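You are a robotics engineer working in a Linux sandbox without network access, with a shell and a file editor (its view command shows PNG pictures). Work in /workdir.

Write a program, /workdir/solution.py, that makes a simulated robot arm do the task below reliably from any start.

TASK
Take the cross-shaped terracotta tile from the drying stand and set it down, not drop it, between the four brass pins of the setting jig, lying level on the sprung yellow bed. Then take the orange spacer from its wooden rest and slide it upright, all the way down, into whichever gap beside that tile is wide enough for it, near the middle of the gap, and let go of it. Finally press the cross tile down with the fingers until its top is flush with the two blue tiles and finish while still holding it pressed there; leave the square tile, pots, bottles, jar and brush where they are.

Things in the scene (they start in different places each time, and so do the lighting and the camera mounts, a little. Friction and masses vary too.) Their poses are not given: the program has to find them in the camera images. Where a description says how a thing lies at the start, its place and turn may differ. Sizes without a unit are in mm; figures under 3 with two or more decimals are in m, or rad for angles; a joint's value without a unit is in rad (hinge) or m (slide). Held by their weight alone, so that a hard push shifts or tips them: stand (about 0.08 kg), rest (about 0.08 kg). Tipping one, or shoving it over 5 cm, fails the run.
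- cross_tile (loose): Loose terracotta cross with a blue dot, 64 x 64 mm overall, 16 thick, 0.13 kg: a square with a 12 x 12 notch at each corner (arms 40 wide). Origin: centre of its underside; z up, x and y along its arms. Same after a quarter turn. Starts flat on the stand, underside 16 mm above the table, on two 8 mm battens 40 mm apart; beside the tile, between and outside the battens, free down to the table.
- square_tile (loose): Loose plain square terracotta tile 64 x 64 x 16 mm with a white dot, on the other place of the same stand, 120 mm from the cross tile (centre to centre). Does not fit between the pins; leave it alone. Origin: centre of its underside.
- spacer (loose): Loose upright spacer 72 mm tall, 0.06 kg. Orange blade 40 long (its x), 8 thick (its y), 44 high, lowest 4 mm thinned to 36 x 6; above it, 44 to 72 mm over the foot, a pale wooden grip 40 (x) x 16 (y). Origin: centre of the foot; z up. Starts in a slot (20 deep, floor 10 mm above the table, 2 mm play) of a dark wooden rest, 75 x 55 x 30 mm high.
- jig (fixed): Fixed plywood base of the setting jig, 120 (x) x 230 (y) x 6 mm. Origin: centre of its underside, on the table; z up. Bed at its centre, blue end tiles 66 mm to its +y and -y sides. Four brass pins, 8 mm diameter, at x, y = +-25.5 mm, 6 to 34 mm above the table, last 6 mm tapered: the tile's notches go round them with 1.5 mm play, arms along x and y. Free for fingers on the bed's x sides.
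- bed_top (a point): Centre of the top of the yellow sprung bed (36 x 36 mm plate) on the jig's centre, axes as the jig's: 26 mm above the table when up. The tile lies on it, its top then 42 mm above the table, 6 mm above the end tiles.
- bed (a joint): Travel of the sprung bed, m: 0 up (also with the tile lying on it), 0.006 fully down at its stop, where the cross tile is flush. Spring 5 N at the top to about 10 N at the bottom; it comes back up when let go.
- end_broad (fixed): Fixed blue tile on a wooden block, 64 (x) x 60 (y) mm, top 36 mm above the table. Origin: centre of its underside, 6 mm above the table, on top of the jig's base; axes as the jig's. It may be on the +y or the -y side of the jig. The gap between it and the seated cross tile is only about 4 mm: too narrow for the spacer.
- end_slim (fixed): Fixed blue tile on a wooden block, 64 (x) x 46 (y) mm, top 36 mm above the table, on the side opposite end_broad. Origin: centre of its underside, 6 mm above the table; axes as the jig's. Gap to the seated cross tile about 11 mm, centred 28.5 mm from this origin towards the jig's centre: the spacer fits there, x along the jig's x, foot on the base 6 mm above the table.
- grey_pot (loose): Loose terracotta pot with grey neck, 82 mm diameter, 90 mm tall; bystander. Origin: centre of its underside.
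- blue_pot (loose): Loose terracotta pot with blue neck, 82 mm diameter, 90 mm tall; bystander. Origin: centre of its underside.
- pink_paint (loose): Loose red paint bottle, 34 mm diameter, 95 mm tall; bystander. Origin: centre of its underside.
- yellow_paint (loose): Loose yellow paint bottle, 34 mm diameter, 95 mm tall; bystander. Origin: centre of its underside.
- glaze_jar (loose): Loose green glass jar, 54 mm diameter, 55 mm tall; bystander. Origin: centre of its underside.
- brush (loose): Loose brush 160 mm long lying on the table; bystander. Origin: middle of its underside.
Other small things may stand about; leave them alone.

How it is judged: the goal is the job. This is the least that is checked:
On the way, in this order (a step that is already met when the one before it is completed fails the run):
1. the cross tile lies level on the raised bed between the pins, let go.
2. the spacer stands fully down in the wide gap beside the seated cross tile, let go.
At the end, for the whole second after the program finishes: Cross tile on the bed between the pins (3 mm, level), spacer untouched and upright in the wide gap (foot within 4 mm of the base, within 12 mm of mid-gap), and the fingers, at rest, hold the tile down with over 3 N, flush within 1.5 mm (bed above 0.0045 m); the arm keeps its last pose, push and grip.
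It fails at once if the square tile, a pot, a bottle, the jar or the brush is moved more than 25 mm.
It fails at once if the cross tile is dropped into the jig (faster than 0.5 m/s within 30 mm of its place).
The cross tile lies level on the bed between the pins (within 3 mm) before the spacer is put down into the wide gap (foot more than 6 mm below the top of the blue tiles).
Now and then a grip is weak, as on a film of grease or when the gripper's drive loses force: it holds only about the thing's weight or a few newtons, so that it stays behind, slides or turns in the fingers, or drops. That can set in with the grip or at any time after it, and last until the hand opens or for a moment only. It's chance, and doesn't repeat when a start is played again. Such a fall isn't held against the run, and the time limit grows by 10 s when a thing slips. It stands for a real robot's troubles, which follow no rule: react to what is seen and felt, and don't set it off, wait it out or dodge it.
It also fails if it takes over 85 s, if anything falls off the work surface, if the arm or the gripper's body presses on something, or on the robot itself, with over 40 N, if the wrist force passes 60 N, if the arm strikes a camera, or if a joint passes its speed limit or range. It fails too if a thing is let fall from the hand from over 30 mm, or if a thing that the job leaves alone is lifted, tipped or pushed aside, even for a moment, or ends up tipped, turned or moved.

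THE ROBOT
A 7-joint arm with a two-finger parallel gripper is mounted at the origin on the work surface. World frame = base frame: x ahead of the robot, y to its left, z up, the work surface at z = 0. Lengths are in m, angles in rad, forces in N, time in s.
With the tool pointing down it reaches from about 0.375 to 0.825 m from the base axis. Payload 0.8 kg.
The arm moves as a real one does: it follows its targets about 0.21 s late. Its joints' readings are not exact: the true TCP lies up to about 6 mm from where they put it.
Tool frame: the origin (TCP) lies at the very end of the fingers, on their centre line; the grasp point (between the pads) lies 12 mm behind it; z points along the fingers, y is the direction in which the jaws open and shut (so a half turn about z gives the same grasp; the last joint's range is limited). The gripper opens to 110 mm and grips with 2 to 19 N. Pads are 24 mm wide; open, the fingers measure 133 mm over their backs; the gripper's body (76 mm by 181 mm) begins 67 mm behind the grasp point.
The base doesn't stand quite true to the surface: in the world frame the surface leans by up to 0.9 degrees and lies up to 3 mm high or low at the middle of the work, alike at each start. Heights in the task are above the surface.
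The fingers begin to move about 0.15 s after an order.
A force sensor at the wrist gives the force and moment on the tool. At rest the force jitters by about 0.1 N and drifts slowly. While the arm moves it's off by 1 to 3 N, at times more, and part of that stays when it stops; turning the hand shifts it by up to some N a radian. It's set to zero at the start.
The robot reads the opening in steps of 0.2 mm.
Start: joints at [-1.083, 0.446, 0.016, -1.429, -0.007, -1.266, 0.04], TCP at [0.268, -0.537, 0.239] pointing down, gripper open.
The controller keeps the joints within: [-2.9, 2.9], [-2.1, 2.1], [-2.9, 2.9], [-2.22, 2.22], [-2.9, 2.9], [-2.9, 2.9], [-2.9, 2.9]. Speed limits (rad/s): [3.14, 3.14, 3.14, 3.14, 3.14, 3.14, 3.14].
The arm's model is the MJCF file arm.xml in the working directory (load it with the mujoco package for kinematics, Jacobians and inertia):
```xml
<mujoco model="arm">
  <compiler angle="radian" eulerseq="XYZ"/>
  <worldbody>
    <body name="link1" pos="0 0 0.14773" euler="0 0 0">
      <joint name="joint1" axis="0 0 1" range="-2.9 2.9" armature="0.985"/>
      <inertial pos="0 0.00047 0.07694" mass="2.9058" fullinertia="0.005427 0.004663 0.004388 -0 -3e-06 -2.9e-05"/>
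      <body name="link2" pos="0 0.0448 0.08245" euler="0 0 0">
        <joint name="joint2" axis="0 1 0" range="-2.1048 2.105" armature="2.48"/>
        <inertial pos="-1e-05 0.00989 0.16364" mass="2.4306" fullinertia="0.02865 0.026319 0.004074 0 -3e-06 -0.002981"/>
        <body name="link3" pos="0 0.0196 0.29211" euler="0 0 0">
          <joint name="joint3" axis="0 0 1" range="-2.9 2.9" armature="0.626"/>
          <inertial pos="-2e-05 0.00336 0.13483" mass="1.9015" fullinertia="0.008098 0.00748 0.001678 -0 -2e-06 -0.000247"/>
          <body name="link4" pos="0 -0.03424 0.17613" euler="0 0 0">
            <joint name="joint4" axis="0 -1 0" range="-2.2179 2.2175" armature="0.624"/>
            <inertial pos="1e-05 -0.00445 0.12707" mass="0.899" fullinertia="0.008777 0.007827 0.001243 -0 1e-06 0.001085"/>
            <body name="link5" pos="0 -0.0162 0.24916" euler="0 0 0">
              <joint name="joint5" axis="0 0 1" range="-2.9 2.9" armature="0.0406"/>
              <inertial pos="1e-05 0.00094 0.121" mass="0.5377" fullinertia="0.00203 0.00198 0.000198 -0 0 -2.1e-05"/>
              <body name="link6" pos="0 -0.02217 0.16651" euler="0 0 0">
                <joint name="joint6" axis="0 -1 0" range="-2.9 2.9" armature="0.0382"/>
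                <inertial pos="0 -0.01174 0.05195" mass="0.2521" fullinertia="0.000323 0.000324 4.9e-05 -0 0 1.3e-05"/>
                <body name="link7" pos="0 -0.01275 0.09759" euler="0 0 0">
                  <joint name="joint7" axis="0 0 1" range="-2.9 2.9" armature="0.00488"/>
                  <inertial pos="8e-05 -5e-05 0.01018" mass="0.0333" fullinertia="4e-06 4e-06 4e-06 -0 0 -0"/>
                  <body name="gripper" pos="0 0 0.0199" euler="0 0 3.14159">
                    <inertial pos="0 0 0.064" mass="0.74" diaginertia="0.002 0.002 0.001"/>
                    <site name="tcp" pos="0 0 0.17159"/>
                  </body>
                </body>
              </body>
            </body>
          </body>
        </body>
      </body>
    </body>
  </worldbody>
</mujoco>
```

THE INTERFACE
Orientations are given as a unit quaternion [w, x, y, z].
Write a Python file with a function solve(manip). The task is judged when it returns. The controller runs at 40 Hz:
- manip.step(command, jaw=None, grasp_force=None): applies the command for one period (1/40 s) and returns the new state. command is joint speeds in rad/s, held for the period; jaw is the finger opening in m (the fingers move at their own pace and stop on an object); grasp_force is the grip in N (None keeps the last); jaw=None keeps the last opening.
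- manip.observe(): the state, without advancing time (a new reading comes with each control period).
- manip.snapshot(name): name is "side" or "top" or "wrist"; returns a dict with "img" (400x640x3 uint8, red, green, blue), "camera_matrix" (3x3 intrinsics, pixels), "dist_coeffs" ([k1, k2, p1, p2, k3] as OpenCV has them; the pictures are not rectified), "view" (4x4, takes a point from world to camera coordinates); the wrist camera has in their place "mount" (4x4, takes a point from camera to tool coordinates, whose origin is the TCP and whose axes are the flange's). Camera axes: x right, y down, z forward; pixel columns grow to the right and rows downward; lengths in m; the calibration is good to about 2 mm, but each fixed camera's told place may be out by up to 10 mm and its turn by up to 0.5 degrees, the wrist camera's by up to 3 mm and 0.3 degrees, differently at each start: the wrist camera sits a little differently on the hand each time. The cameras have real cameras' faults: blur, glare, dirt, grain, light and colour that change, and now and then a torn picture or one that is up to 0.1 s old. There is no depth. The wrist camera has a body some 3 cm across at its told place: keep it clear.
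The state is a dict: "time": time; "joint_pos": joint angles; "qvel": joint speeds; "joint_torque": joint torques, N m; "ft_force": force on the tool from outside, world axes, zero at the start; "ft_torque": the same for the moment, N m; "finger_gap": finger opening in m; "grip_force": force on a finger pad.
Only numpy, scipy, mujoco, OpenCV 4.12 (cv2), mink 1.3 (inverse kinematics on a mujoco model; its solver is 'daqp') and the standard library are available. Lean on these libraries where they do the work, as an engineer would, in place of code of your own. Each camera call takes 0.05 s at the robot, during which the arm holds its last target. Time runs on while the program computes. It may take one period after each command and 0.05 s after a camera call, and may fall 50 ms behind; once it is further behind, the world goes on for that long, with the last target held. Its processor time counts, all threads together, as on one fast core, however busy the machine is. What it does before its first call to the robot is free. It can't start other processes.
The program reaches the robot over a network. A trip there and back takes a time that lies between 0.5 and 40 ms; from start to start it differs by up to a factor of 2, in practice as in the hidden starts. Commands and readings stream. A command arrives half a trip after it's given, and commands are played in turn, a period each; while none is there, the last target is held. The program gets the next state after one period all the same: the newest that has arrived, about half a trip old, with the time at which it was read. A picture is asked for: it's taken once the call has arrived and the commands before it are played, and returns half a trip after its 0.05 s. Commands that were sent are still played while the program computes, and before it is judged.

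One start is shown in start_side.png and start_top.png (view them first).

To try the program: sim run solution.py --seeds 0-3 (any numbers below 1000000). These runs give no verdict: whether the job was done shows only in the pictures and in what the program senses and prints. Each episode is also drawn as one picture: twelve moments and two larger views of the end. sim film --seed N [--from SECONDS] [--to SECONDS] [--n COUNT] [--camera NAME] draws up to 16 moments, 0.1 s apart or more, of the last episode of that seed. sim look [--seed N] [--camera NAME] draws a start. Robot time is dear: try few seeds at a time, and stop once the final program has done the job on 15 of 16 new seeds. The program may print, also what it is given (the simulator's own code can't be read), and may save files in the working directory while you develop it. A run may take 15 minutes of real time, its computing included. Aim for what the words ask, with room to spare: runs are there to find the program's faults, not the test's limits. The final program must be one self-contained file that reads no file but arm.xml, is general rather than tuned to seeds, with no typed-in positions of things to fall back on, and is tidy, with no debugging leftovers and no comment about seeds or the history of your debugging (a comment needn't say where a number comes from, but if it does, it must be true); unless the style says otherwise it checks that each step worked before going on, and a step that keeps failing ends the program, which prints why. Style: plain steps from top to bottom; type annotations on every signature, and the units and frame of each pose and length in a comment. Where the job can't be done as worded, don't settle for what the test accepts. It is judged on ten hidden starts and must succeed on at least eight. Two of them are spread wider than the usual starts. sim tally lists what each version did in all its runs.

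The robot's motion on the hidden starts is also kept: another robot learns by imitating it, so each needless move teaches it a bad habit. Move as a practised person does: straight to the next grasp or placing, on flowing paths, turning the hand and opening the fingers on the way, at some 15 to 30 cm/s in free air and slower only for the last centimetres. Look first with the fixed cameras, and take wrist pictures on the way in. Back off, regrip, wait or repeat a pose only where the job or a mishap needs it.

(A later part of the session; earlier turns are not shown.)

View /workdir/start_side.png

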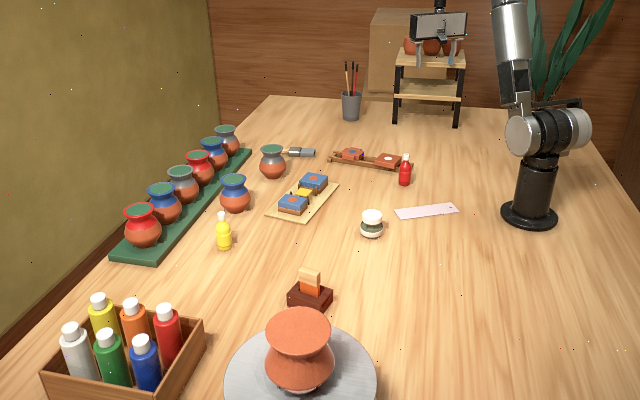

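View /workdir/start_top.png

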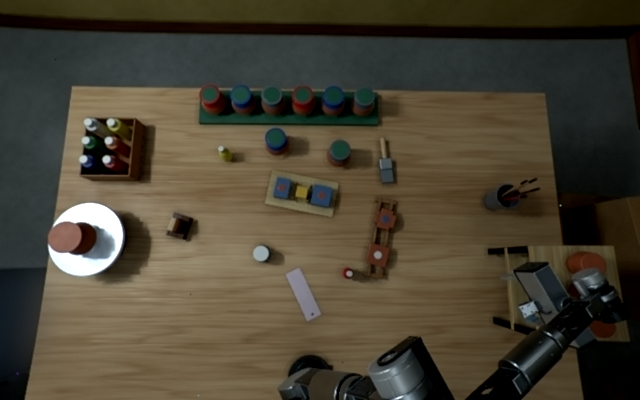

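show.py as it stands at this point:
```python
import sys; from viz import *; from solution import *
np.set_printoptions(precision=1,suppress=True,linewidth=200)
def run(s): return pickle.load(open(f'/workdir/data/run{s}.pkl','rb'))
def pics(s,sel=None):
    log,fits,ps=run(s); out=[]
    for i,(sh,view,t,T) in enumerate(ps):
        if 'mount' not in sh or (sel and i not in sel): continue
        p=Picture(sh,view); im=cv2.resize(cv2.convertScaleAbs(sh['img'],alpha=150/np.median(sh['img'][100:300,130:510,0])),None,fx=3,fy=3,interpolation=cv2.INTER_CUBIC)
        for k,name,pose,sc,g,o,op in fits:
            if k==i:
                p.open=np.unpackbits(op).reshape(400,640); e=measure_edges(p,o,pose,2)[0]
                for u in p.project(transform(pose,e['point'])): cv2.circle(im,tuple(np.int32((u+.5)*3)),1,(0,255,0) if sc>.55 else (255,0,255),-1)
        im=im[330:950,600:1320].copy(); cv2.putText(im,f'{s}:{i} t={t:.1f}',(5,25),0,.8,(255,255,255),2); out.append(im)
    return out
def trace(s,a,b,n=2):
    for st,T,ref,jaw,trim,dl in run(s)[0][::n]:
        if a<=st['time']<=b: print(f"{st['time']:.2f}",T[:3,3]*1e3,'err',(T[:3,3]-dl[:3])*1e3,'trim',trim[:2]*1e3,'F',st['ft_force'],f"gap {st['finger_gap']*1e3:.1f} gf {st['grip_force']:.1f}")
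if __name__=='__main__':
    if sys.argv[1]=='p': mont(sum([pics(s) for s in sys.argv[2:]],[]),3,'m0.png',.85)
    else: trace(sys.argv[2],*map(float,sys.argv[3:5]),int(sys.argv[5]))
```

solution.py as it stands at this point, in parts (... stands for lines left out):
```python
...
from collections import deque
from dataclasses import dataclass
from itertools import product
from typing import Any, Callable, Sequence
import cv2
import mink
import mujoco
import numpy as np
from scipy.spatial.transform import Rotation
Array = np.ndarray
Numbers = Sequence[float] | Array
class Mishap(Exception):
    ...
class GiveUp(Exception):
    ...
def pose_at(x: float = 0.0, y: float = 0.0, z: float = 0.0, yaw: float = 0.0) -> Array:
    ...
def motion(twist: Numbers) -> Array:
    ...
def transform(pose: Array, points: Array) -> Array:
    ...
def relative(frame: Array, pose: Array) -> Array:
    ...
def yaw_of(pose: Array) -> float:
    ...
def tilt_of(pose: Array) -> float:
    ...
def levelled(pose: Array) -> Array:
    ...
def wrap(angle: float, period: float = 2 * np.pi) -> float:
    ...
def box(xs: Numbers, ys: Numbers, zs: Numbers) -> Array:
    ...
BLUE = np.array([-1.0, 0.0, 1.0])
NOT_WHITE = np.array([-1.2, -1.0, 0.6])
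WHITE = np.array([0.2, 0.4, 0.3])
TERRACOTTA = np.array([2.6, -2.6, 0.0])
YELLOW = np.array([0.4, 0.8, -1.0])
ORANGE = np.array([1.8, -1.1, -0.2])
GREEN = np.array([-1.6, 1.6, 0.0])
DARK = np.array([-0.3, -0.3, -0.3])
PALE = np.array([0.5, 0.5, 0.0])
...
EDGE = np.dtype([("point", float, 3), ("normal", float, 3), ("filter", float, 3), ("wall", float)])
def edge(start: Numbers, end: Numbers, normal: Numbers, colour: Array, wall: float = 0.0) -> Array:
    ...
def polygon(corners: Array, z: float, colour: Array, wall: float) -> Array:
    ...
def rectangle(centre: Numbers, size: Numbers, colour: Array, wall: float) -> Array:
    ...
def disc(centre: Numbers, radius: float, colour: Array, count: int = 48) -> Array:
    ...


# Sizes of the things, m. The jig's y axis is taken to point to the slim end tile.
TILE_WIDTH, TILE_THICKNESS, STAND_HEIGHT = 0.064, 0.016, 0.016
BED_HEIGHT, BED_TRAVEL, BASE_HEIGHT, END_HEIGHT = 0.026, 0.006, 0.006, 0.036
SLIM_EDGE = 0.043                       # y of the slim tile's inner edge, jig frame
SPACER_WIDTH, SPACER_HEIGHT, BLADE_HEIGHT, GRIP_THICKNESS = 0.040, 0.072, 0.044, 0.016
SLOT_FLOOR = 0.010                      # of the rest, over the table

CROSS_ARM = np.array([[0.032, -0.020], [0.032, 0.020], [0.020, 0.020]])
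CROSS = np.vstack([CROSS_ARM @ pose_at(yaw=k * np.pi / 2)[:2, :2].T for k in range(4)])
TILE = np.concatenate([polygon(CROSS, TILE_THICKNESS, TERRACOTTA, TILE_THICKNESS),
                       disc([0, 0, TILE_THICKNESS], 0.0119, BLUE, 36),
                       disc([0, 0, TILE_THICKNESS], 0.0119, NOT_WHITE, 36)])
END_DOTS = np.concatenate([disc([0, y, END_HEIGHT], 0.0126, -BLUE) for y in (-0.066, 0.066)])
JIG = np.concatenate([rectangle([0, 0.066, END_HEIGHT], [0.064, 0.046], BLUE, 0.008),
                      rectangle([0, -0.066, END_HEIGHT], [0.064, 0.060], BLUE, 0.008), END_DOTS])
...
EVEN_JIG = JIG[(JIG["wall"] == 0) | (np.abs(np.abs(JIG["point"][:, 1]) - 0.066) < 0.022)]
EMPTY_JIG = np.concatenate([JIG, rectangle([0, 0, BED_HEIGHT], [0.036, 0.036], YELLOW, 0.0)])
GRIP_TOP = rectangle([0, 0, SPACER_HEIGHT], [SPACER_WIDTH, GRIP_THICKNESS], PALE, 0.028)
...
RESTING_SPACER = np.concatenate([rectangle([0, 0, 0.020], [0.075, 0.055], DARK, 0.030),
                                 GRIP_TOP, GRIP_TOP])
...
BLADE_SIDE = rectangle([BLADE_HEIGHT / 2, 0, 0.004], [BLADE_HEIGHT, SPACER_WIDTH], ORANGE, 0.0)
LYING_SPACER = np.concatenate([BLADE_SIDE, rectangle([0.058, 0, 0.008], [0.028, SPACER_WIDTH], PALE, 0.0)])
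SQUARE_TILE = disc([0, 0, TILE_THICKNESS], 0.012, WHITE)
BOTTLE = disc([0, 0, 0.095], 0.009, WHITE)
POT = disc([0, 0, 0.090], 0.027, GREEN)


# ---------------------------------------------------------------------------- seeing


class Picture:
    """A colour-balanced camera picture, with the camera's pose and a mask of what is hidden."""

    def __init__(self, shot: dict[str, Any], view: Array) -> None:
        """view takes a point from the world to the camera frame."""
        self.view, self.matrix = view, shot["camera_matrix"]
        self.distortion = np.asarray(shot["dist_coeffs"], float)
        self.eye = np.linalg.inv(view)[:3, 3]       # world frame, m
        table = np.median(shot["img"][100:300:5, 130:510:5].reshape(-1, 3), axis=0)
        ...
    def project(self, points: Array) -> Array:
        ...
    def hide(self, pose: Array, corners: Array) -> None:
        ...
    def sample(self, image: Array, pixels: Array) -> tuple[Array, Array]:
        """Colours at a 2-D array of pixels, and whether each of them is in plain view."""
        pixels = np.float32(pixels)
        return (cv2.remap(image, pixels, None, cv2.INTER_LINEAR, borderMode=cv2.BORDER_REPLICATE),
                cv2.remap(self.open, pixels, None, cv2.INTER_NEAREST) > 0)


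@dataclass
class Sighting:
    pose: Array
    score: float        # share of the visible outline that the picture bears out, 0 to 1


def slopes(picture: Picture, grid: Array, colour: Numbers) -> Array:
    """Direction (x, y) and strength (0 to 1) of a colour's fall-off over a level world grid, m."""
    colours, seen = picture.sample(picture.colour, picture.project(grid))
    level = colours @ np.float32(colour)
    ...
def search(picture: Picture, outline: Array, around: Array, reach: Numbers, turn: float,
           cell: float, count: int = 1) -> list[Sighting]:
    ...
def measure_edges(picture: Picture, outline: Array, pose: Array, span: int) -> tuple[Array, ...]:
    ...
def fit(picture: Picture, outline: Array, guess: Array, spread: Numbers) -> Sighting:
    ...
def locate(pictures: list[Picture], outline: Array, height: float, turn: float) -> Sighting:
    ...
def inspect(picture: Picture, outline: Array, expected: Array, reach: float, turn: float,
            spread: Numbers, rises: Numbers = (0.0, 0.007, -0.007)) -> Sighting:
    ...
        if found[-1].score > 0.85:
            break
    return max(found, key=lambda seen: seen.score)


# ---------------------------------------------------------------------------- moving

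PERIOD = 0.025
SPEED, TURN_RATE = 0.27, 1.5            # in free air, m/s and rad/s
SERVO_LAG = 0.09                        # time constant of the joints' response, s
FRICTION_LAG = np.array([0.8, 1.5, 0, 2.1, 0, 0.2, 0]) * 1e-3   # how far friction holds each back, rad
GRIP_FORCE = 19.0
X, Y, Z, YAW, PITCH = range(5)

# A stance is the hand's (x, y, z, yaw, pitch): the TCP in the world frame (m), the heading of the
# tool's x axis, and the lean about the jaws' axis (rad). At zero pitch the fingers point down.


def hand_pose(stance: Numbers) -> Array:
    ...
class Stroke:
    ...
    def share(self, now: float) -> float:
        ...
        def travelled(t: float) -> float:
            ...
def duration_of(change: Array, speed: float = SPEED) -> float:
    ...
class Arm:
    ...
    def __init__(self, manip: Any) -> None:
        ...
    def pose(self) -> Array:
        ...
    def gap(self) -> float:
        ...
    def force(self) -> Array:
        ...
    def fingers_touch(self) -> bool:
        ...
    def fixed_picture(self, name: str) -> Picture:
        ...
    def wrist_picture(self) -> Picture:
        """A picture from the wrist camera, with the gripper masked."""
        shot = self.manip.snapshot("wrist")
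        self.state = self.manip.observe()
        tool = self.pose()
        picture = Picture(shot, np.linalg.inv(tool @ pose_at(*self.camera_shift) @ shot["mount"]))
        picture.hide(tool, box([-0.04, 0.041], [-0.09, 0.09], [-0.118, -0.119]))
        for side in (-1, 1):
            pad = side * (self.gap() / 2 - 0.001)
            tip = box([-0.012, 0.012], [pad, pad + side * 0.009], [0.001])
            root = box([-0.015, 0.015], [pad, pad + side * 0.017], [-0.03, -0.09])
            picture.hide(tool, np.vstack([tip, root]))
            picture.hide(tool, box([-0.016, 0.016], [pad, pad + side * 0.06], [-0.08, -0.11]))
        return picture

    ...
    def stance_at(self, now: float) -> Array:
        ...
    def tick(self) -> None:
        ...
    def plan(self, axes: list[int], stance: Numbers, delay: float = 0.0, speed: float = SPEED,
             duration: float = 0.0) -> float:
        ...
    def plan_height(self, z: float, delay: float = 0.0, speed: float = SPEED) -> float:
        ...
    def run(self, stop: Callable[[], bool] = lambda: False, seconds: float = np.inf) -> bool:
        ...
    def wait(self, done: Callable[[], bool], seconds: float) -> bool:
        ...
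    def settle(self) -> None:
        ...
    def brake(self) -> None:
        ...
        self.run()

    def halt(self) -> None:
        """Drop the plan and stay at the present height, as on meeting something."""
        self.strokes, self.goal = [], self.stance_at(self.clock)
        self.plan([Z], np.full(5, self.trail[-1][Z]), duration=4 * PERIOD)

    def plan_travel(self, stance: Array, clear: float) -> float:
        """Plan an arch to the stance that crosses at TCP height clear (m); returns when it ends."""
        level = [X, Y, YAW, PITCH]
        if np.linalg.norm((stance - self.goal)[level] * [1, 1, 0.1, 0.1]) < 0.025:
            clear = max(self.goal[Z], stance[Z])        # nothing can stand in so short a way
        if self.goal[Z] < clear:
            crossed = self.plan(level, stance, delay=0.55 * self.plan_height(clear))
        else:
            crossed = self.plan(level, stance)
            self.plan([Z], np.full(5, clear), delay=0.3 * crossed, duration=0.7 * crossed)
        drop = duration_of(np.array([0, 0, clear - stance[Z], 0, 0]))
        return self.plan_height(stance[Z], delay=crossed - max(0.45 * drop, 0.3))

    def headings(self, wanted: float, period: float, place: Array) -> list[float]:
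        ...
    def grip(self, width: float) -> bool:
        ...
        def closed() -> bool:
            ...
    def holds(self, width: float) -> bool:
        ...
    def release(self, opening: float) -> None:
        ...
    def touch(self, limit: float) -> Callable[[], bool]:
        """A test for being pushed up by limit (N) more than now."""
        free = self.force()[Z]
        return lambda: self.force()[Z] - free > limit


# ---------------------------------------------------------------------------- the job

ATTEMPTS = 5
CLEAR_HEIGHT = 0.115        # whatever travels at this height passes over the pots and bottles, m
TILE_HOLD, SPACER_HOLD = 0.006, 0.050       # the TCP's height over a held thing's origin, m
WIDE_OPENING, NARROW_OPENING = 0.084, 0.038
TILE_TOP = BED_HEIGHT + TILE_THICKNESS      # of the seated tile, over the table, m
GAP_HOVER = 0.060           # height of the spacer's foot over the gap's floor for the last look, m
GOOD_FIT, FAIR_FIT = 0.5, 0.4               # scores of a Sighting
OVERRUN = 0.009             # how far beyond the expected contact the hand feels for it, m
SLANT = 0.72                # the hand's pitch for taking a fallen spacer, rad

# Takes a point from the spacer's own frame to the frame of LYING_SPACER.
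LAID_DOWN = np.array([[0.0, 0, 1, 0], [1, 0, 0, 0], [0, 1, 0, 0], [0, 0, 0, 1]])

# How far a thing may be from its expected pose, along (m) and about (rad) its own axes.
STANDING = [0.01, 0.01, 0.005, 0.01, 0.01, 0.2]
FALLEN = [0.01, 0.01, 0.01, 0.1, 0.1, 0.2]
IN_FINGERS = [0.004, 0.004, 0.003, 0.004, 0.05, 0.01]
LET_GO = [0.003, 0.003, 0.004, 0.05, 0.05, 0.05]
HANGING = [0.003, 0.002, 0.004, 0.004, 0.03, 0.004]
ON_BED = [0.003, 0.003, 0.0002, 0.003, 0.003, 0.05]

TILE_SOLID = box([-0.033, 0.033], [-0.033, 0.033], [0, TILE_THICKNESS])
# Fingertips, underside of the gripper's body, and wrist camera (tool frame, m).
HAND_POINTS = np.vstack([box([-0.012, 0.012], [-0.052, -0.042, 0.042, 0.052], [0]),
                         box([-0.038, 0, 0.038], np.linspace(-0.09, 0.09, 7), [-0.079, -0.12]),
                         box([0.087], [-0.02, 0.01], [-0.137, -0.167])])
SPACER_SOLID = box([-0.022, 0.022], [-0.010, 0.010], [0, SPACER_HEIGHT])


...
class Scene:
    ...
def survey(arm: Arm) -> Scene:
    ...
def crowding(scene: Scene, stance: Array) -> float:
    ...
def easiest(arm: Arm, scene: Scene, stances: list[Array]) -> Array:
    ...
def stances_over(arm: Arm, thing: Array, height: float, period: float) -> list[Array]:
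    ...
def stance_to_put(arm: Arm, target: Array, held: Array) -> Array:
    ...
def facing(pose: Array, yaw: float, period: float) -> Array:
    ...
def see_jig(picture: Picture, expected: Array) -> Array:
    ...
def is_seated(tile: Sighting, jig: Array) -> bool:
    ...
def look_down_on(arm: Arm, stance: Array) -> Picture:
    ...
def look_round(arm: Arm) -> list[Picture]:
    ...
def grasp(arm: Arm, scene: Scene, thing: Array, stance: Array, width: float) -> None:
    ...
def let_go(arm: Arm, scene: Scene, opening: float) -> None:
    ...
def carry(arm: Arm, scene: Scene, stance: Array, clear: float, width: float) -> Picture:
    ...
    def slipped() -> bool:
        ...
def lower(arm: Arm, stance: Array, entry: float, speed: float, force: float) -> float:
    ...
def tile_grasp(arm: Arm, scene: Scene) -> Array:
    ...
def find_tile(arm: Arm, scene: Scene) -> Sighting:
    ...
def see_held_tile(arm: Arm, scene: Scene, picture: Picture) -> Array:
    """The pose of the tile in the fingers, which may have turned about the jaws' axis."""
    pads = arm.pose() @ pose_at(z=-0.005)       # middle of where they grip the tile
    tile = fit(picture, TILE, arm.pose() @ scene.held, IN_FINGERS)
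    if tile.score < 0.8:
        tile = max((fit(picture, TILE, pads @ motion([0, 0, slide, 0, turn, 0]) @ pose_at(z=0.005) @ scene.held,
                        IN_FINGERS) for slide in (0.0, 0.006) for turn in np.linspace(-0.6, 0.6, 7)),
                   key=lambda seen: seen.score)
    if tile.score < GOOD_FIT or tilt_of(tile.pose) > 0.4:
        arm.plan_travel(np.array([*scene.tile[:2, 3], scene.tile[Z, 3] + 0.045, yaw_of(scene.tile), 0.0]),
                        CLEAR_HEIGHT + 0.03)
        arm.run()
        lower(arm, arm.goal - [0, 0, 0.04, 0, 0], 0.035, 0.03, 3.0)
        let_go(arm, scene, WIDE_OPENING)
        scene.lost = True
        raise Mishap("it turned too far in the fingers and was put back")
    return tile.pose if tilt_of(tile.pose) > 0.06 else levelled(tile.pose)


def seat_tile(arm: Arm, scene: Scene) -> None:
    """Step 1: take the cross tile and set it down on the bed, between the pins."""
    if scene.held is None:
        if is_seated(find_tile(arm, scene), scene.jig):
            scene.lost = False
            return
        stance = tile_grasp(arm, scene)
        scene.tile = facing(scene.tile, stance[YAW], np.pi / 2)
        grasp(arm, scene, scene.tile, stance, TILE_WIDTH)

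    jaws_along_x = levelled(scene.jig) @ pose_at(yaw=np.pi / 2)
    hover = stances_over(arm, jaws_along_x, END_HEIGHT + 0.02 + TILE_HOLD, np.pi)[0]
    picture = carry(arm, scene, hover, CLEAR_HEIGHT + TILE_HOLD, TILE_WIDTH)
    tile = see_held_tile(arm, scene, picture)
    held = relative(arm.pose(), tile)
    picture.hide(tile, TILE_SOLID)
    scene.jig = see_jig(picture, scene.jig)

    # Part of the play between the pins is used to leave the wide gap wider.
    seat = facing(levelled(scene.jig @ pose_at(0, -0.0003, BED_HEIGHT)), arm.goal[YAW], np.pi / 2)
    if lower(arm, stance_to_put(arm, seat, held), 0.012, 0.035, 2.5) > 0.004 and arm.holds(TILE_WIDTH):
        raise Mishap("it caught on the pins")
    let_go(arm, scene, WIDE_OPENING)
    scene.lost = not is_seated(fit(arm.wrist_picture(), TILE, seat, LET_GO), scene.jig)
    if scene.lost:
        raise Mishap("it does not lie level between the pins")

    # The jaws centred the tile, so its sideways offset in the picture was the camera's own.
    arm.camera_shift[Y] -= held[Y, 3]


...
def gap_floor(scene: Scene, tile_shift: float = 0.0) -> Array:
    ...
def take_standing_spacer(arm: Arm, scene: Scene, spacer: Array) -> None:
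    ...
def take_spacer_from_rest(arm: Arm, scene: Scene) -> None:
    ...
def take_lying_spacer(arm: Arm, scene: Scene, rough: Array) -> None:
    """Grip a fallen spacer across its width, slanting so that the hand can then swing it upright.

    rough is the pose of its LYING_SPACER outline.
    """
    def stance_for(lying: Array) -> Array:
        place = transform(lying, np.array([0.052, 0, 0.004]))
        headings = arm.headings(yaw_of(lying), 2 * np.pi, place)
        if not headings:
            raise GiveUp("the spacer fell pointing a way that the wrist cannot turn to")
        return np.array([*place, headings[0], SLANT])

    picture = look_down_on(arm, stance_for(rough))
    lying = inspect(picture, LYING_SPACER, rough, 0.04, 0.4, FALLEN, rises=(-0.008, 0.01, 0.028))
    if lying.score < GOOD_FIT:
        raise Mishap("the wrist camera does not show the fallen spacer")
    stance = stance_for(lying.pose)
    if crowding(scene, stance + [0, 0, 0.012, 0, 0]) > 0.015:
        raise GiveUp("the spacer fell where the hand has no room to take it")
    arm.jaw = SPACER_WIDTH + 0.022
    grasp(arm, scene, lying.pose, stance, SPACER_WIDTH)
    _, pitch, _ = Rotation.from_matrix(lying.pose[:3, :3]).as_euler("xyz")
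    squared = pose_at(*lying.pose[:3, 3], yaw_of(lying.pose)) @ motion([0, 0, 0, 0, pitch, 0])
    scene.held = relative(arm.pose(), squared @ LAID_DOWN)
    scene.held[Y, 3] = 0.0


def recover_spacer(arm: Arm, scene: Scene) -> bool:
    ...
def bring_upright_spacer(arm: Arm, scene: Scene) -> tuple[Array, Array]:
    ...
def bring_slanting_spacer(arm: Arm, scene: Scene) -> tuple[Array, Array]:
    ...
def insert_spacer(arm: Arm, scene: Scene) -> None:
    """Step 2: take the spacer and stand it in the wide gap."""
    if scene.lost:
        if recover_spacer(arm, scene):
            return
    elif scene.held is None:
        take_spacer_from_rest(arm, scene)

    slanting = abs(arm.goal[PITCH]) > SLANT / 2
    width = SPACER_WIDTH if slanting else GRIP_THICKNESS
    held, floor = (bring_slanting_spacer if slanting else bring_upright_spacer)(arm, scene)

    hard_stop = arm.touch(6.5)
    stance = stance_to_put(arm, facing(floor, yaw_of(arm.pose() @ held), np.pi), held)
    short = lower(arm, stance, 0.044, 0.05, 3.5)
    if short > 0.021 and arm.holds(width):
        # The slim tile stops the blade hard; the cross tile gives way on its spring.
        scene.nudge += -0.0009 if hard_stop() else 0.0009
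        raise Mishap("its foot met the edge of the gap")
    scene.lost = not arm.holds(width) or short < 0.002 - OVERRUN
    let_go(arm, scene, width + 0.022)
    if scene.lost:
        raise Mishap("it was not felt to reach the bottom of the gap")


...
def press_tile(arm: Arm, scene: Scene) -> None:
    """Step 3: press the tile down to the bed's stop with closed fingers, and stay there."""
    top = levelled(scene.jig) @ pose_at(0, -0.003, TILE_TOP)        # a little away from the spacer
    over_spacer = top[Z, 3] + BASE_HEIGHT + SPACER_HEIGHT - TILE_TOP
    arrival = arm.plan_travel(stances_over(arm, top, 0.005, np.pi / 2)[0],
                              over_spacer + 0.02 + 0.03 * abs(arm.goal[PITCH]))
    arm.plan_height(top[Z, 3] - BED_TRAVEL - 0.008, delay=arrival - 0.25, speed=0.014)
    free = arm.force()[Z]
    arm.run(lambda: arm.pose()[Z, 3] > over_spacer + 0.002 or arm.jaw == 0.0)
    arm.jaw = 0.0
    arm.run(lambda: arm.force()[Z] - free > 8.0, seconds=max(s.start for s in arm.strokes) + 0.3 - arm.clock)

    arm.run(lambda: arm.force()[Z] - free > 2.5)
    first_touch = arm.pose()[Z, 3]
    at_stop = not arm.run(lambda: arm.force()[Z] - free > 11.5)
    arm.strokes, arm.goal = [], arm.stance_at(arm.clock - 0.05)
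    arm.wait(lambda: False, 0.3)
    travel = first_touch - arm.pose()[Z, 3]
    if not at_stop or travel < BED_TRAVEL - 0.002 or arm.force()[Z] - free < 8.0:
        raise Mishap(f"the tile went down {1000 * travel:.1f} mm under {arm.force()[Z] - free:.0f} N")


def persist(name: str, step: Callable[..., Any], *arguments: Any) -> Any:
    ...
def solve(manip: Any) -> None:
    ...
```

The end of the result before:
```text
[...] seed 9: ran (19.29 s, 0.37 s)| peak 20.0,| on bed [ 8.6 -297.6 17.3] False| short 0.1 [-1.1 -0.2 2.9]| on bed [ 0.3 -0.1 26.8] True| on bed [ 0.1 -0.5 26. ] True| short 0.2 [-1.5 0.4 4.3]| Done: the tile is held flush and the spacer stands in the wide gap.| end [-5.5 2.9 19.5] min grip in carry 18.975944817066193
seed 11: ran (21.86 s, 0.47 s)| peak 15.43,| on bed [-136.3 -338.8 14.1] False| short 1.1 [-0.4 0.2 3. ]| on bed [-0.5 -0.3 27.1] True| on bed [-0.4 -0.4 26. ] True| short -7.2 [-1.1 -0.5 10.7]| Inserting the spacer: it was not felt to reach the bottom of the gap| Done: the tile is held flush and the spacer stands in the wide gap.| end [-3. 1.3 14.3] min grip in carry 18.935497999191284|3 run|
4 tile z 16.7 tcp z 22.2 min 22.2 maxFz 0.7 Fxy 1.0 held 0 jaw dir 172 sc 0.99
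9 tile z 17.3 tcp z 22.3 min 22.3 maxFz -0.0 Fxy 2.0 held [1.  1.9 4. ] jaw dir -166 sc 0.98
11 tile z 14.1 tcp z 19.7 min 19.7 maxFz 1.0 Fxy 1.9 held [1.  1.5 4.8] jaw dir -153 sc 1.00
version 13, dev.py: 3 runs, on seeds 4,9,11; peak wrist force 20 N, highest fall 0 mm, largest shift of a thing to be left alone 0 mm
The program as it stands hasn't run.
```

```bash
cd /workdir && grep -A28 '^seed 11: ran' last.txt; python show.py t 11 9.5 16.5 3; ls -t pics | head -4
```

```text
seed 11: ran (21.86 s, 0.47 s of it while the program computed)
  peaks (forces smoothed over 0.04 s; joint_speed as a share of its limit): {'wrist_N': 15.43, 'joint_speed': 0.36}
  printed:
      t=1.9 pic2 TILE [ 332.4 -289.7   14.1] yaw 26.9 tilt 0.1 score 1.00
      on bed [-136.3 -338.8   14.1] False
      t=6.0 pic3 TILE [543.3   8.4  58.4] yaw -103.3 tilt 0.7 score 0.95
      t=6.0 pic3 EVEN_JIG [554.7  16.3   2.6] yaw -14.0 tilt 0.7 score 0.88
      t=6.0 pic3 JIG [554.9  16.8   2.3] yaw 166.0 tilt 1.2 score 0.94
      short 1.1 [-0.4  0.2  3. ]
      t=7.3 pic4 TILE [555.3  16.5  29.4] yaw -104.1 tilt 1.1 score 0.92
      on bed [-0.5 -0.3 27.1] True
      t=9.7 pic5 RESTING_SPACER [395.7 383.3  13.3] yaw 19.0 tilt 0.1 score 0.68
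      t=13.6 pic6 EVEN_JIG [553.2  13.4   4.2] yaw 166.1 tilt 0.2 score 1.00
      t=13.6 pic6 JIG [553.   13.9   3.4] yaw 166.1 tilt 0.5 score 0.99
      t=13.6 pic6 TILE [553.6  14.   29.4] yaw 166.3 tilt 0.5 score 0.83
      on bed [-0.4 -0.4 26. ] True
      short -7.2 [-1.1 -0.5 10.7]
    Inserting the spacer: it was not felt to reach the bottom of the gap
      t=16.8 pic7 EVEN_JIG [553.1  13.2   4.5] yaw 166.0 tilt 0.4 score 0.96
      t=16.8 pic7 JIG [553.   13.7   3.5] yaw 166.0 tilt 0.7 score 0.90
    Done: the tile is held flush and the spacer stands in the wide gap.
      end [-3.   1.3 14.3] min grip in carry 18.935497999191284
    /workdir/data/r_1799223274562105689.pkl
seed 4 drawn, picture: /workdir/pics/film_79_4.png
seed 9 drawn, picture: /workdir/pics/film_79_9.png
seed 11 drawn, picture: /workdir/pics/film_79_11.png
3 run
9.52 [413.  367.7 116.5] err [-1.1  0.9  1.5] trim [0. 0.] F [ 0.7  0.7 -0.5] gap 84.0 gf 0.0
9.59 [411.4 371.7 116.5] err [-1.   0.8  1.5] trim [0. 0.] F [-0.1  0.3  0.5] gap 84.0 gf 0.0
9.67 [411.3 372.9 116.3] err [-0.7  0.9  1.3] trim [0. 0.] F [0.4 0.1 0.5] gap 84.0 gf 0.0
9.79 [411.2 373.  116.1] err [-0.8  1.   1.1] trim [0. 0.] F [0.3 0.2 0.9] gap 84.0 gf 0.0
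9.87 [411.1 372.9 115.6] err [-0.8  0.9  0.6] trim [0. 0.] F [ 0.3 -0.1  1.2] gap 84.0 gf 0.0
9.94 [410.7 376.  114. ] err [0.6 2.7 0.6] trim [0. 0.] F [ 0.5 -0.4  1.9] gap 78.3 gf 0.0
10.02 [406.6 380.7 107.5] err [1.7 3.8 0.2] trim [0. 0.] F [ 0.7 -0.1  1.7] gap 68.6 gf 0.0
10.09 [400.2 384.   95.5] err [ 1.4  2.9 -1.2] trim [0. 0.] F [1.1 0.4 1.6] gap 58.1 gf 0.0
10.17 [396.8 385.1  82. ] err [ 0.8  2.  -1.7] trim [0. 0.] F [ 0.2 -0.1  0.8] gap 47.5 gf 0.0
10.24 [395.8 384.7  70.9] err [ 0.1  1.4 -1.6] trim [0. 0.] F [ 1.1  0.3 -0.2] gap 40.1 gf 0.0
10.32 [395.1 384.   64.2] err [-0.5  0.8 -1.4] trim [0. 0.] F [ 1.  -0.3 -0.7] gap 38.5 gf 0.0
10.39 [395.  383.9  62.5] err [-0.7  0.7 -0.9] trim [0. 0.] F [ 0.4  0.2 -0.5] gap 38.1 gf 0.0
10.47 [395.2 384.1  62.5] err [-0.5  0.9 -0.7] trim [0. 0.] F [ 0.5  0.5 -0.1] gap 38.1 gf 0.0
10.54 [395.3 384.1  62.5] err [-0.4  0.8 -0.8] trim [0. 0.] F [ 0.4  0.2 -0.2] gap 37.9 gf 0.0
10.62 [395.3 384.1  62.5] err [-0.3  0.8 -0.7] trim [0. 0.] F [0.3 0.  0. ] gap 35.0 gf 0.0
10.69 [395.4 384.   62.5] err [-0.3  0.8 -0.7] trim [0. 0.] F [ 0.3  0.5 -0. ] gap 25.9 gf 0.0
10.77 [395.4 384.   62.5] err [-0.2  0.7 -0.7] trim [0. 0.] F [ 0.3 -0.   0.2] gap 15.9 gf 15.3
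10.84 [395.6 383.8  62.6] err [-0.1  0.6 -0.7] trim [0. 0.] F [ 0.4  0.2 -0.7] gap 15.9 gf 18.9
10.92 [395.7 383.8  62.9] err [ 0.   0.5 -0.4] trim [0. 0.] F [ 0.3 -0.1 -0.9] gap 15.9 gf 18.9
10.99 [395.8 383.9  64. ] err [0.1 0.6 0.5] trim [0. 0.] F [ 1.1  0.4 -0.7] gap 15.9 gf 19.0
11.07 [394.6 382.5  67.6] err [-1.1 -0.7  1.2] trim [0. 0.] F [ 0.1  0.3 -0.5] gap 15.9 gf 19.0
11.14 [393.4 381.2  76.4] err [-2.3 -2.1  1.9] trim [0. 0.] F [-0.2  0.2 -2.2] gap 15.9 gf 19.0
11.22 [393.7 381.2  91.7] err [-2.  -2.   3.3] trim [0. 0.] F [ 0.3 -0.4 -0.4] gap 15.9 gf 19.0
11.29 [394.2 381.5 111.1] err [-1.5 -1.7  4.2] trim [0. 0.] F [ 1.   0.5 -1. ] gap 15.9 gf 19.0
11.37 [394.8 382.  131.4] err [-0.8 -1.3  4.4] trim [0. 0.] F [-0.1  0.1 -0. ] gap 15.9 gf 19.0
11.44 [395.7 381.5 148.6] err [-0.2 -1.   4.1] trim [0. 0.] F [-1.2  0.3 -0.3] gap 15.9 gf 19.0
11.52 [397.4 377.8 160. ] err [ 0.1 -1.2  3.3] trim [0. 0.] F [0.  1.2 0.6] gap 15.9 gf 19.0
11.59 [401.7 370.5 166.4] err [ 1.5 -0.7  3.2] trim [0. 0.] F [-0.4  1.  -0.4] gap 15.9 gf 19.0
11.67 [407.6 357.4 168.5] err [ 2.9 -1.3  3.5] trim [0. 0.] F [-0.1  0.  -0.4] gap 15.9 gf 19.0
11.74 [413.8 339.4 167.9] err [ 2.9 -2.9  2.9] trim [0. 0.] F [ 2.3  0.  -1.1] gap 15.9 gf 19.0
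11.82 [420.8 319.8 167.4] err [ 2.9 -3.8  2.4] trim [0. 0.] F [ 1.5 -1.1  0.1] gap 15.9 gf 19.0
11.89 [427.9 300.3 167.2] err [ 3.  -4.4  2.2] trim [0. 0.] F [-0.1 -0.3  0.4] gap 15.9 gf 19.0
11.97 [435.  281.  167.2] err [ 3.1 -4.7  2.2] trim [0. 0.] F [-0.5  1.   0.5] gap 15.9 gf 19.0
12.04 [442.1 261.9 167.2] err [ 3.1 -4.8  2.2] trim [0. 0.] F [-0.5  0.5  0. ] gap 15.9 gf 19.0
12.12 [449.1 242.8 167.2] err [ 3.1 -4.9  2.2] trim [0. 0.] F [0.7 0.8 1. ] gap 15.9 gf 19.0
12.19 [456.2 223.7 167.1] err [ 3.1 -5.   2.1] trim [0. 0.] F [ 1.   0.6 -0.9] gap 15.9 gf 19.0
12.27 [463.2 204.7 167.1] err [ 3.  -5.1  2.1] trim [0. 0.] F [ 0.9 -0.2  0.4] gap 15.9 gf 19.0
12.34 [470.2 185.6 167.1] err [ 3.  -5.2  2.1] trim [0. 0.] F [-0.5 -0.2 -0.6] gap 15.9 gf 19.0
12.42 [477.2 166.6 167.1] err [ 3.  -5.2  2.1] trim [0. 0.] F [-0.  -0.2 -0.4] gap 15.9 gf 19.0
12.49 [483.5 147.2 167.1] err [ 2.2 -5.6  2.1] trim [0. 0.] F [-0.4 -1.   0.2] gap 15.9 gf 19.0
12.57 [489.4 127.9 166.9] err [ 1.1 -5.9  1.9] trim [0. 0.] F [-0.6 -1.  -0.8] gap 15.9 gf 19.0
12.64 [496.1 108.8 166.8] err [ 0.7 -6.   1.8] trim [0. 0.] F [-0.3 -0.8 -0.3] gap 15.9 gf 19.0
12.72 [503.2  89.9 166.9] err [ 0.7 -6.   1.9] trim [0. 0.] F [ 0.1 -0.5 -0.8] gap 15.9 gf 19.0
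12.79 [510.2  70.9 166.9] err [ 0.7 -5.9  1.9] trim [0. 0.] F [ 1.4 -0.2 -0.6] gap 15.9 gf 19.0
12.87 [517.2  52.  166.9] err [ 0.6 -5.9  1.9] trim [0. 0.] F [ 0.6  0.5 -0. ] gap 15.9 gf 19.0
12.94 [524.2  33.  167. ] err [ 0.6 -5.9  2. ] trim [0. 0.] F [-0.5 -0.8  0.1] gap 15.9 gf 19.0
13.02 [530.9  14.8 167. ] err [ 0.3 -5.4  2. ] trim [0. 0.] F [ 0.3 -1.4  0.7] gap 15.9 gf 19.0
13.09 [536.7  -0.9 166.9] err [ 0.1 -4.8  1.9] trim [0. 0.] F [ 0.  -1.3  0.7] gap 15.9 gf 19.0
13.17 [541.2 -12.5 165.1] err [-0.  -4.   0.9] trim [0. 0.] F [ 0.3 -0.8  1.6] gap 15.9 gf 19.0
13.24 [545.1 -19.3 157.9] err [ 1.1 -3.2 -0.1] trim [0. 0.] F [-1.6 -0.4  1.4] gap 15.9 gf 19.0
13.32 [548.8 -22.1 146.1] err [ 3.4 -2.5  0.5] trim [0. 0.] F [ 0.9 -0.5 -0.4] gap 15.9 gf 19.0
13.39 [548.1 -22.4 131.8] err [ 2.5 -2.1  0.7] trim [0. 0.] F [ 0.3  0.2 -0.8] gap 15.9 gf 19.0
13.47 [546.5 -22.5 121.9] err [ 0.9 -2.2  0.8] trim [0. 0.] F [-0.3  0.2 -1.4] gap 15.9 gf 19.0
13.54 [545.8 -22.5 118.4] err [ 0.2 -2.3  0.7] trim [0. 0.] F [-0.1  0.  -0.6] gap 15.9 gf 19.0
13.68 [546.2 -22.6 118.3] err [ 0.6 -2.4  0.8] trim [0. 0.] F [-0.2 -0.1 -0.5] gap 15.9 gf 19.0
13.75 [546.2 -22.6 118.3] err [ 0.6 -2.4  0.8] trim [0. 0.] F [-0.1 -0.4 -0.2] gap 15.9 gf 19.0
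13.82 [546.3 -22.3 118.2] err [ 0.7 -1.9  0.7] trim [0. 0.] F [-0.3  0.2 -0.1] gap 15.9 gf 19.0
13.90 [545.8 -21.8 117. ] err [ 0.7 -0.9  0.1] trim [0. 0.] F [ 0.5  0.2 -0. ] gap 15.9 gf 19.0
13.97 [545.2 -22.1 112.9] err [ 0.7 -0.1 -0.2] trim [0. 0.] F [ 1.1 -0.3 -0. ] gap 15.9 gf 19.0
14.05 [544.1 -22.3 106.1] err [-0.1  0.2 -0.6] trim [0. 0.] F [-0.7  0.2  0.4] gap 15.9 gf 19.0
14.12 [543.2 -22.3 100.8] err [-1.   0.3 -1.1] trim [0. 0.] F [-0.1 -0.  -0.7] gap 15.9 gf 19.0
14.20 [543.2 -22.3  97.8] err [-0.9  0.3 -1.6] trim [0. 0.] F [ 0.1 -0.2 -0. ] gap 15.9 gf 19.0
14.28 [543.7 -22.3  95.1] err [-0.5  0.2 -1.5] trim [0. 0.] F [ 0.2  0.2 -0.1] gap 15.9 gf 19.0
14.35 [543.7 -22.4  91.7] err [-0.4  0.1 -1.5] trim [0. 0.] F [-0.1  0.4 -0.7] gap 15.9 gf 19.0
14.43 [543.6 -22.5  87.9] err [-0.6  0.  -1.6] trim [0. 0.] F [-0.2  0.  -0.3] gap 15.9 gf 19.0
14.50 [543.5 -22.6  84. ] err [-0.7 -0.  -1.8] trim [0. 0.] F [ 0.4 -0.5 -0. ] gap 15.9 gf 19.0
14.57 [543.4 -22.6  80.2] err [-0.7 -0.1 -1.9] trim [0. 0.] F [ 0.3 -0.8  0.3] gap 15.9 gf 19.0
14.65 [543.4 -22.7  76.4] err [-0.8 -0.1 -1.9] trim [0. 0.] F [0.1 0.4 0.3] gap 15.9 gf 19.0
14.72 [543.4 -22.7  72.7] err [-0.7 -0.1 -1.9] trim [0. 0.] F [ 0.1  0.5 -0.1] gap 15.9 gf 19.0
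14.80 [543.4 -22.7  69. ] err [-0.8 -0.1 -1.8] trim [0. 0.] F [ 0.   0.3 -0. ] gap 15.9 gf 19.0
14.88 [543.3 -22.6  65.8] err [-0.9 -0.1 -1.7] trim [0. 0.] F [-0.1  0.6 -0. ] gap 15.9 gf 19.0
14.95 [543.2 -22.7  63.5] err [-0.9 -0.1 -1.5] trim [0. 0.] F [ 0.4 -0.   0.1] gap 15.9 gf 19.0
15.03 [543.3 -22.7  61.9] err [-0.9 -0.1 -1.3] trim [0. 0.] F [ 0.1 -0.  -0.3] gap 15.9 gf 19.0
15.10 [543.4 -22.6  61.1] err [-0.8 -0.1 -1.1] trim [0. 0.] F [0.2 0.3 0.1] gap 15.9 gf 19.0
15.18 [543.6 -22.7  60.4] err [-0.6 -0.1 -0.9] trim [0. 0.] F [0.1 0.  0. ] gap 15.9 gf 19.0
15.25 [543.7 -22.7  59.7] err [-0.5 -0.1 -0.9] trim [0. 0.] F [ 0.2  0.2 -0.3] gap 15.9 gf 19.0
15.32 [543.6 -22.7  58.6] err [-0.6 -0.1 -0.9] trim [0. 0.] F [ 0.2 -0.1 -0.4] gap 15.9 gf 19.0
15.40 [543.5 -22.7  57.5] err [-0.6 -0.1 -1. ] trim [0. 0.] F [ 0.1 -0.1  0.4] gap 15.9 gf 19.0
15.47 [543.9 -22.7  56.9] err [-0.3 -0.2 -0.6] trim [0. 0.] F [-0.6 -0.3  2.3] gap 15.9 gf 19.0
15.55 [544.2 -22.8  56. ] err [-0.  -0.2 -0.4] trim [0. 0.] F [-0.1 -0.3  2.2] gap 15.9 gf 19.0
15.62 [544.1 -22.8  54.9] err [-0.1 -0.2 -0.5] trim [0. 0.] F [ 0.7 -0.2  2.5] gap 15.9 gf 19.0
15.70 [543.9 -22.7  53.7] err [-0.2 -0.2 -0.6] trim [0. 0.] F [ 0.4 -0.4  2.6] gap 15.9 gf 19.0
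15.78 [543.8 -22.7  52.5] err [-0.4 -0.2 -0.7] trim [0. 0.] F [ 0.5 -1.1  2.4] gap 15.9 gf 19.0
15.85 [543.7 -22.7  51.3] err [-0.5 -0.2 -0.9] trim [0. 0.] F [ 0.  -0.7  2.8] gap 15.9 gf 19.0
15.93 [543.7 -22.7  51.2] err [-0.4 -0.2  0.8] trim [0. 0.] F [-1.8 -0.3 11.7] gap 15.9 gf 19.0
16.00 [543.7 -22.7  51.2] err [-0.4 -0.2  0.8] trim [0. 0.] F [-2.2  0.1 12. ] gap 15.9 gf 19.0
16.07 [543.9 -22.7  51. ] err [-0.2 -0.1 -0.2] trim [0. 0.] F [ 0.6 -0.1  1.1] gap 19.1 gf 0.0
16.15 [543.9 -22.7  50.9] err [-0.3 -0.1 -0.3] trim [0. 0.] F [ 0.2 -0.3  0.4] gap 27.9 gf 0.0
16.23 [543.9 -22.7  50.9] err [-0.3 -0.1 -0.3] trim [0. 0.] F [ 0.4 -0.4 -0. ] gap 35.7 gf 0.0
16.30 [543.1 -22.7  51. ] err [-1.  -0.1 -0.6] trim [0. 0.] F [ 0.7 -0.6 -0.1] gap 38.5 gf 0.0
16.38 [540.3 -22.7  55.1] err [-3.9 -0.2 -1.1] trim [0. 0.] F [ 0.6  0.3 -1.2] gap 46.6 gf 0.0
16.45 [539.9 -22.9  67.8] err [-4.3 -0.3 -0.1] trim [0. 0.] F [-0.3  1.2 -0.9] gap 56.8 gf 0.0
film_79_11.png
film_79_9.png
film_79_4.png
m0.png
```

```bash
cd /workdir && python - <<'P'
t=open('part_task.py').read()
def rep(a,b):
    global t
    assert t.count(a)==1,a
    t=t.replace(a,b)
rep("hard_stop = arm.touch(6.5)","stopped, hard_stop = arm.touch(3.5), arm.touch(6.5)")
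rep("scene.lost = not arm.holds(width) or short < 0.002 - OVERRUN","scene.lost = not (arm.holds(width) and stopped())")
rep("    short = lower(arm, stance, 0.044, 0.05, 3.5)\n","    short = lower(arm, stance, entry=0.044, speed=0.05, force=3.5)\n")
rep('''    if lower(arm, stance_to_put(arm, seat, held), 0.012, 0.035, 2.5) > 0.004 and arm.holds(TILE_WIDTH):
''','''    short = lower(arm, stance_to_put(arm, seat, held), entry=0.012, speed=0.035, force=2.5)
    if short > 0.004 and arm.holds(TILE_WIDTH):
''')
rep("lower(arm, arm.goal - [0, 0, 0.04, 0, 0], 0.035, 0.03, 3.0)","lower(arm, arm.goal - [0, 0, 0.04, 0, 0], entry=0.035, speed=0.03, force=3.0)")
rep("PERIOD = 0.025\n","PERIOD = 0.025                          # of the controller, s\n")
rep("GRIP_FORCE = 19.0\n","GRIP_FORCE = 19.0                       # N\n")
rep("WIDE_OPENING, NARROW_OPENING = 0.084, 0.038\n","WIDE_OPENING, NARROW_OPENING = 0.084, 0.038     # of the fingers, for the tile and the spacer, m\n")
rep('''TILE_SOLID = box([-0.033, 0.033], [-0.033, 0.033], [0, TILE_THICKNESS])
''','''# Corners of boxes round the things (their own frames, m).
TILE_SOLID = box([-0.033, 0.033], [-0.033, 0.033], [0, TILE_THICKNESS])
SPACER_SOLID = box([-0.022, 0.022], [-0.010, 0.010], [0, SPACER_HEIGHT])

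''')
rep('''[-0.137, -0.167])])
SPACER_SOLID = box([-0.022, 0.022], [-0.010, 0.010], [0, SPACER_HEIGHT])
''','''[-0.137, -0.167])])
''')
rep('''        picture.hide(tool, box([-0.04, 0.041], [-0.09, 0.09], [-0.118, -0.119]))
''','''
        # The gripper's body, fingers and linkages (tool frame, m).
        picture.hide(tool, box([-0.04, 0.041], [-0.09, 0.09], [-0.118, -0.119]))
''')
rep('''    top = levelled(scene.jig) @ pose_at(0, -0.003, TILE_TOP)        # a little away from the spacer
    over_spacer = top[Z, 3] + BASE_HEIGHT + SPACER_HEIGHT - TILE_TOP
''','''    top = levelled(scene.jig) @ pose_at(0, -0.003, TILE_TOP)        # a little away from the spacer
    over_spacer = scene.jig[Z, 3] + BASE_HEIGHT + SPACER_HEIGHT     # world z of the spacer's top, m
''')
rep('''    free = arm.force()[Z]
    arm.run(lambda: arm.pose()[Z, 3] > over_spacer + 0.002 or arm.jaw == 0.0)
    arm.jaw = 0.0
    arm.run(lambda: arm.force()[Z] - free > 8.0, seconds=max(s.start for s in arm.strokes) + 0.3 - arm.clock)

    arm.run(lambda: arm.force()[Z] - free > 2.5)
    first_touch = arm.pose()[Z, 3]
    at_stop = not arm.run(lambda: arm.force()[Z] - free > 11.5)
    arm.strokes, arm.goal = [], arm.stance_at(arm.clock - 0.05)
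    arm.wait(lambda: False, 0.3)
    travel = first_touch - arm.pose()[Z, 3]
    if not at_stop or travel < BED_TRAVEL - 0.002 or arm.force()[Z] - free < 8.0:
        raise Mishap(f"the tile went down {1000 * travel:.1f} mm under {arm.force()[Z] - free:.0f} N")
''','''    creep_start, free = arm.clock + arrival + 0.05, arm.force()[Z]

    def push() -> float:
        return arm.force()[Z] - free

    # The fingers close on the way, once they are above the spacer.
    arm.run(lambda: arm.pose()[Z, 3] > over_spacer + 0.002 or arm.jaw == 0.0)
    arm.jaw = 0.0
    arm.run(lambda: push() > 8.0, seconds=creep_start - arm.clock)

    # The spring gives way at 5 to 10 N, so a harder push means that the bed is at its stop.
    arm.run(lambda: push() > 2.5)
    first_touch = arm.pose()[Z, 3]
    at_stop = not arm.run(lambda: push() > 11.5)
    arm.hold()
    travel = first_touch - arm.pose()[Z, 3]
    if not at_stop or travel < BED_TRAVEL - 0.002 or push() < 8.0:
        raise Mishap(f"the tile went down {1000 * travel:.1f} mm under {push():.0f} N")
''')
rep('''    def plan_travel(self''','''    def hold(self) -> None:
        """Drop the plan but keep pushing, and come to rest."""
        self.strokes, self.goal = [], self.stance_at(self.clock - 2 * PERIOD)
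        self.wait(lambda: False, 0.3)

    def plan_travel(self''')
rep('''    def stance_for(lying: Array) -> Array:
        place = transform(lying, np.array([0.052, 0, 0.004]))
''','''    def stance_for(lying: Array) -> Array:
        place = transform(lying, np.array([0.052, 0, 0.004]))       # on the grip; world frame, m
''')
open('part_task.py','w').write(t)
v=open('part_vision.py').read()
v=v.replace("seeing\n\n\nclass Picture","seeing\n\nclass Picture").replace('''class Sighting:
    pose''','''class Sighting:
    """Where a thing was seen, and how surely."""
    pose''')
v=v.replace("SLOT_FLOOR = 0.010                      # of the rest, over the table\n\n","SLOT_FLOOR = 0.010                      # of the rest, over the table\n\n# Outlines of the things, each in its own frame, m.\n")
open('part_vision.py','w').write(v)
P
cat part_vision.py part_task.py > solution.py
python - <<'P'
import ast,re
src=open('/workdir/solution.py').read(); tr=ast.parse(src)
for n in ast.walk(tr):
    if isinstance(n,ast.FunctionDef):
        if n.returns is None or any(a.annotation is None and a.arg!='self' for a in n.args.args): print('unannotated',n.name)
names=[t.id for n in ast.walk(tr) if isinstance(n,ast.Assign) for tt in n.targets for t in ast.walk(tt) if isinstance(t,ast.Name)]+[n.name for n in ast.walk(tr) if isinstance(n,(ast.FunctionDef,ast.ClassDef))]
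for n in set(names):
    if len(re.findall(r'\b'+n+r'\b',src))<2: print('unused',n)
print([ (i+1,len(l)) for i,l in enumerate(src.split('\n')) if len(l)>110], len(src.split('\n')))
P
grep -n -i -e seed -e debug solution.py; sim run solution.py --seeds 100-103
```

```text
[(284, 114), (319, 112), (322, 111), (803, 112), (942, 111)] 1033
seed 100: ran (18.61 s, 0.31 s of it while the program computed)
  peaks (forces smoothed over 0.04 s; joint_speed as a share of its limit): {'wrist_N': 16.23, 'joint_speed': 0.4}
  printed:
    Done: the tile is held flush and the spacer stands in the wide gap.
seed 101: ran (19.06 s, 0.33 s of it while the program computed)
  peaks (forces smoothed over 0.04 s; joint_speed as a share of its limit): {'wrist_N': 18.78, 'joint_speed': 0.37}
  printed:
    Done: the tile is held flush and the spacer stands in the wide gap.
seed 102: ran (18.42 s, 0.37 s of it while the program computed)
  peaks (forces smoothed over 0.04 s; joint_speed as a share of its limit): {'wrist_N': 16.67, 'joint_speed': 0.26}
  printed:
    Done: the tile is held flush and the spacer stands in the wide gap.
seed 103: ran (18.07 s, 0.33 s of it while the program computed)
  peaks (forces smoothed over 0.04 s; joint_speed as a share of its limit): {'wrist_N': 16.28, 'joint_speed': 0.48}
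  printed:
    Done: the tile is held flush and the spacer stands in the wide gap.
seed 100 drawn, picture: /workdir/pics/film_83_100.png
seed 101 drawn, picture: /workdir/pics/film_83_101.png
seed 102 drawn, picture: /workdir/pics/film_83_102.png
seed 103 drawn, picture: /workdir/pics/film_83_103.png
4 run
```

View /workdir/pics/film_83_100.png

```bash
cd /workdir && sim tally solution.py | tail -2; for n in 284 319 322 803 942; do sed -n ${n}p solution.py; done
```

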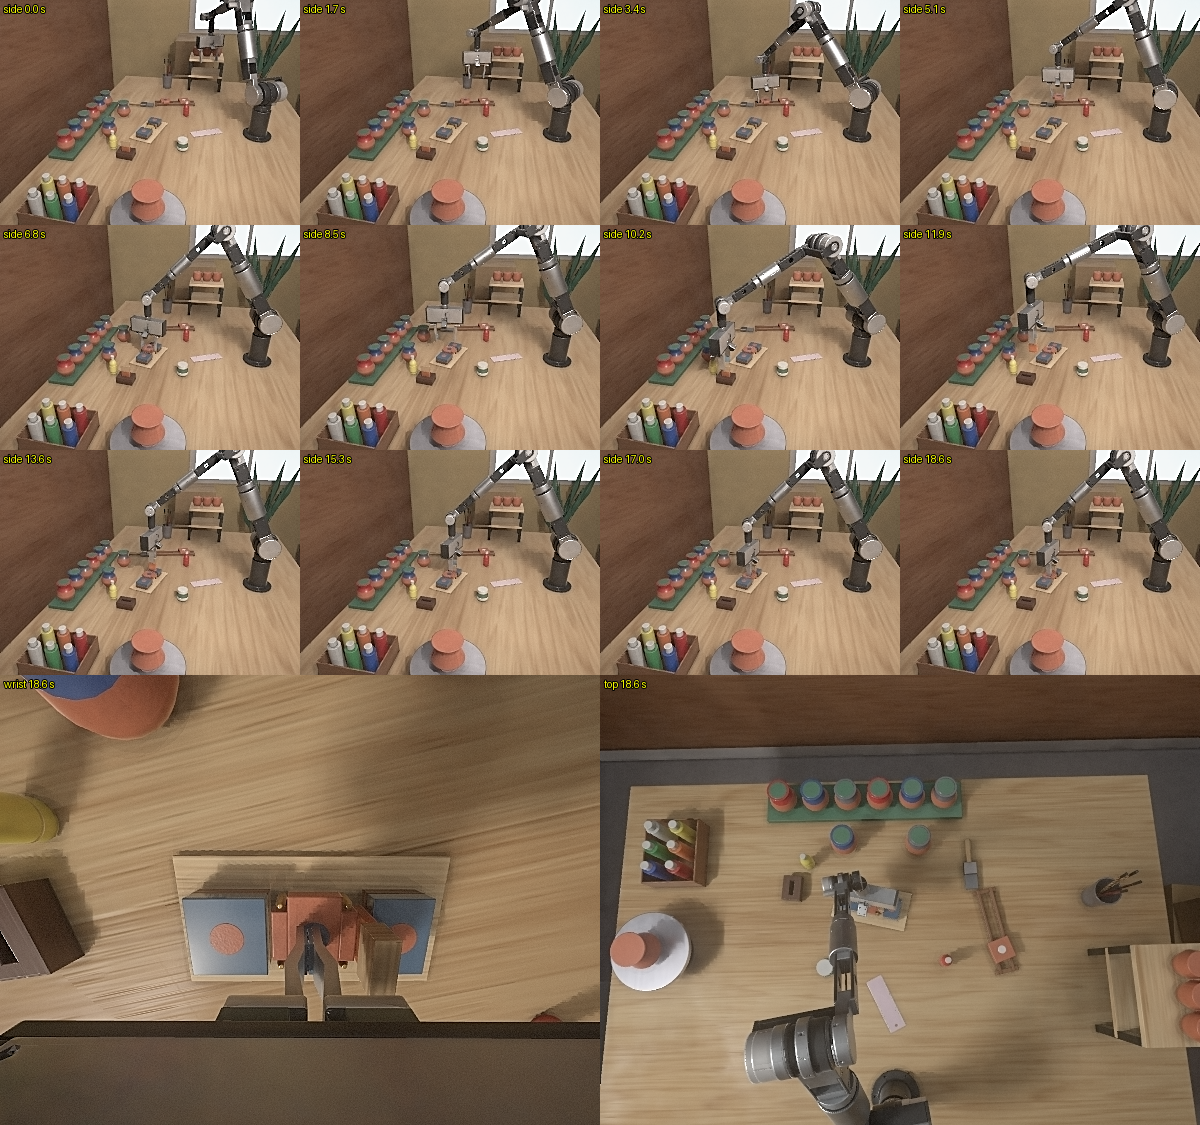

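```text
version 13, dev.py: 3 runs, on seeds 4,9,11; peak wrist force 20 N, highest fall 0 mm, largest shift of a thing to be left alone 0 mm
version 14, solution.py as it stands: 4 runs, on seeds 100-103; peak wrist force 19 N, highest fall 0 mm, largest shift of a thing to be left alone 1 mm
    found = offsets[peak + 1] + np.clip((after - before) / np.maximum(4 * at - 2 * (before + after), 1e-6), -1, 1)
    candidates = [[seen if other is picture else search(other, outline, seen.pose, (0.03, 0.06), 0.15, 0.004)[0]
                  for seen in search(picture, outline, pose_at(0.54, 0, height), (0.32, 0.56), turn, 0.004, 3)]
        tile = max((fit(picture, TILE, pads @ motion([0, 0, slide, 0, turn, 0]) @ pose_at(z=0.005) @ scene.held,
    blade = max((fit(picture, free_end, expected @ pose_at(z=shift), HANGING) for shift in (0, -0.005, 0.005)),
```

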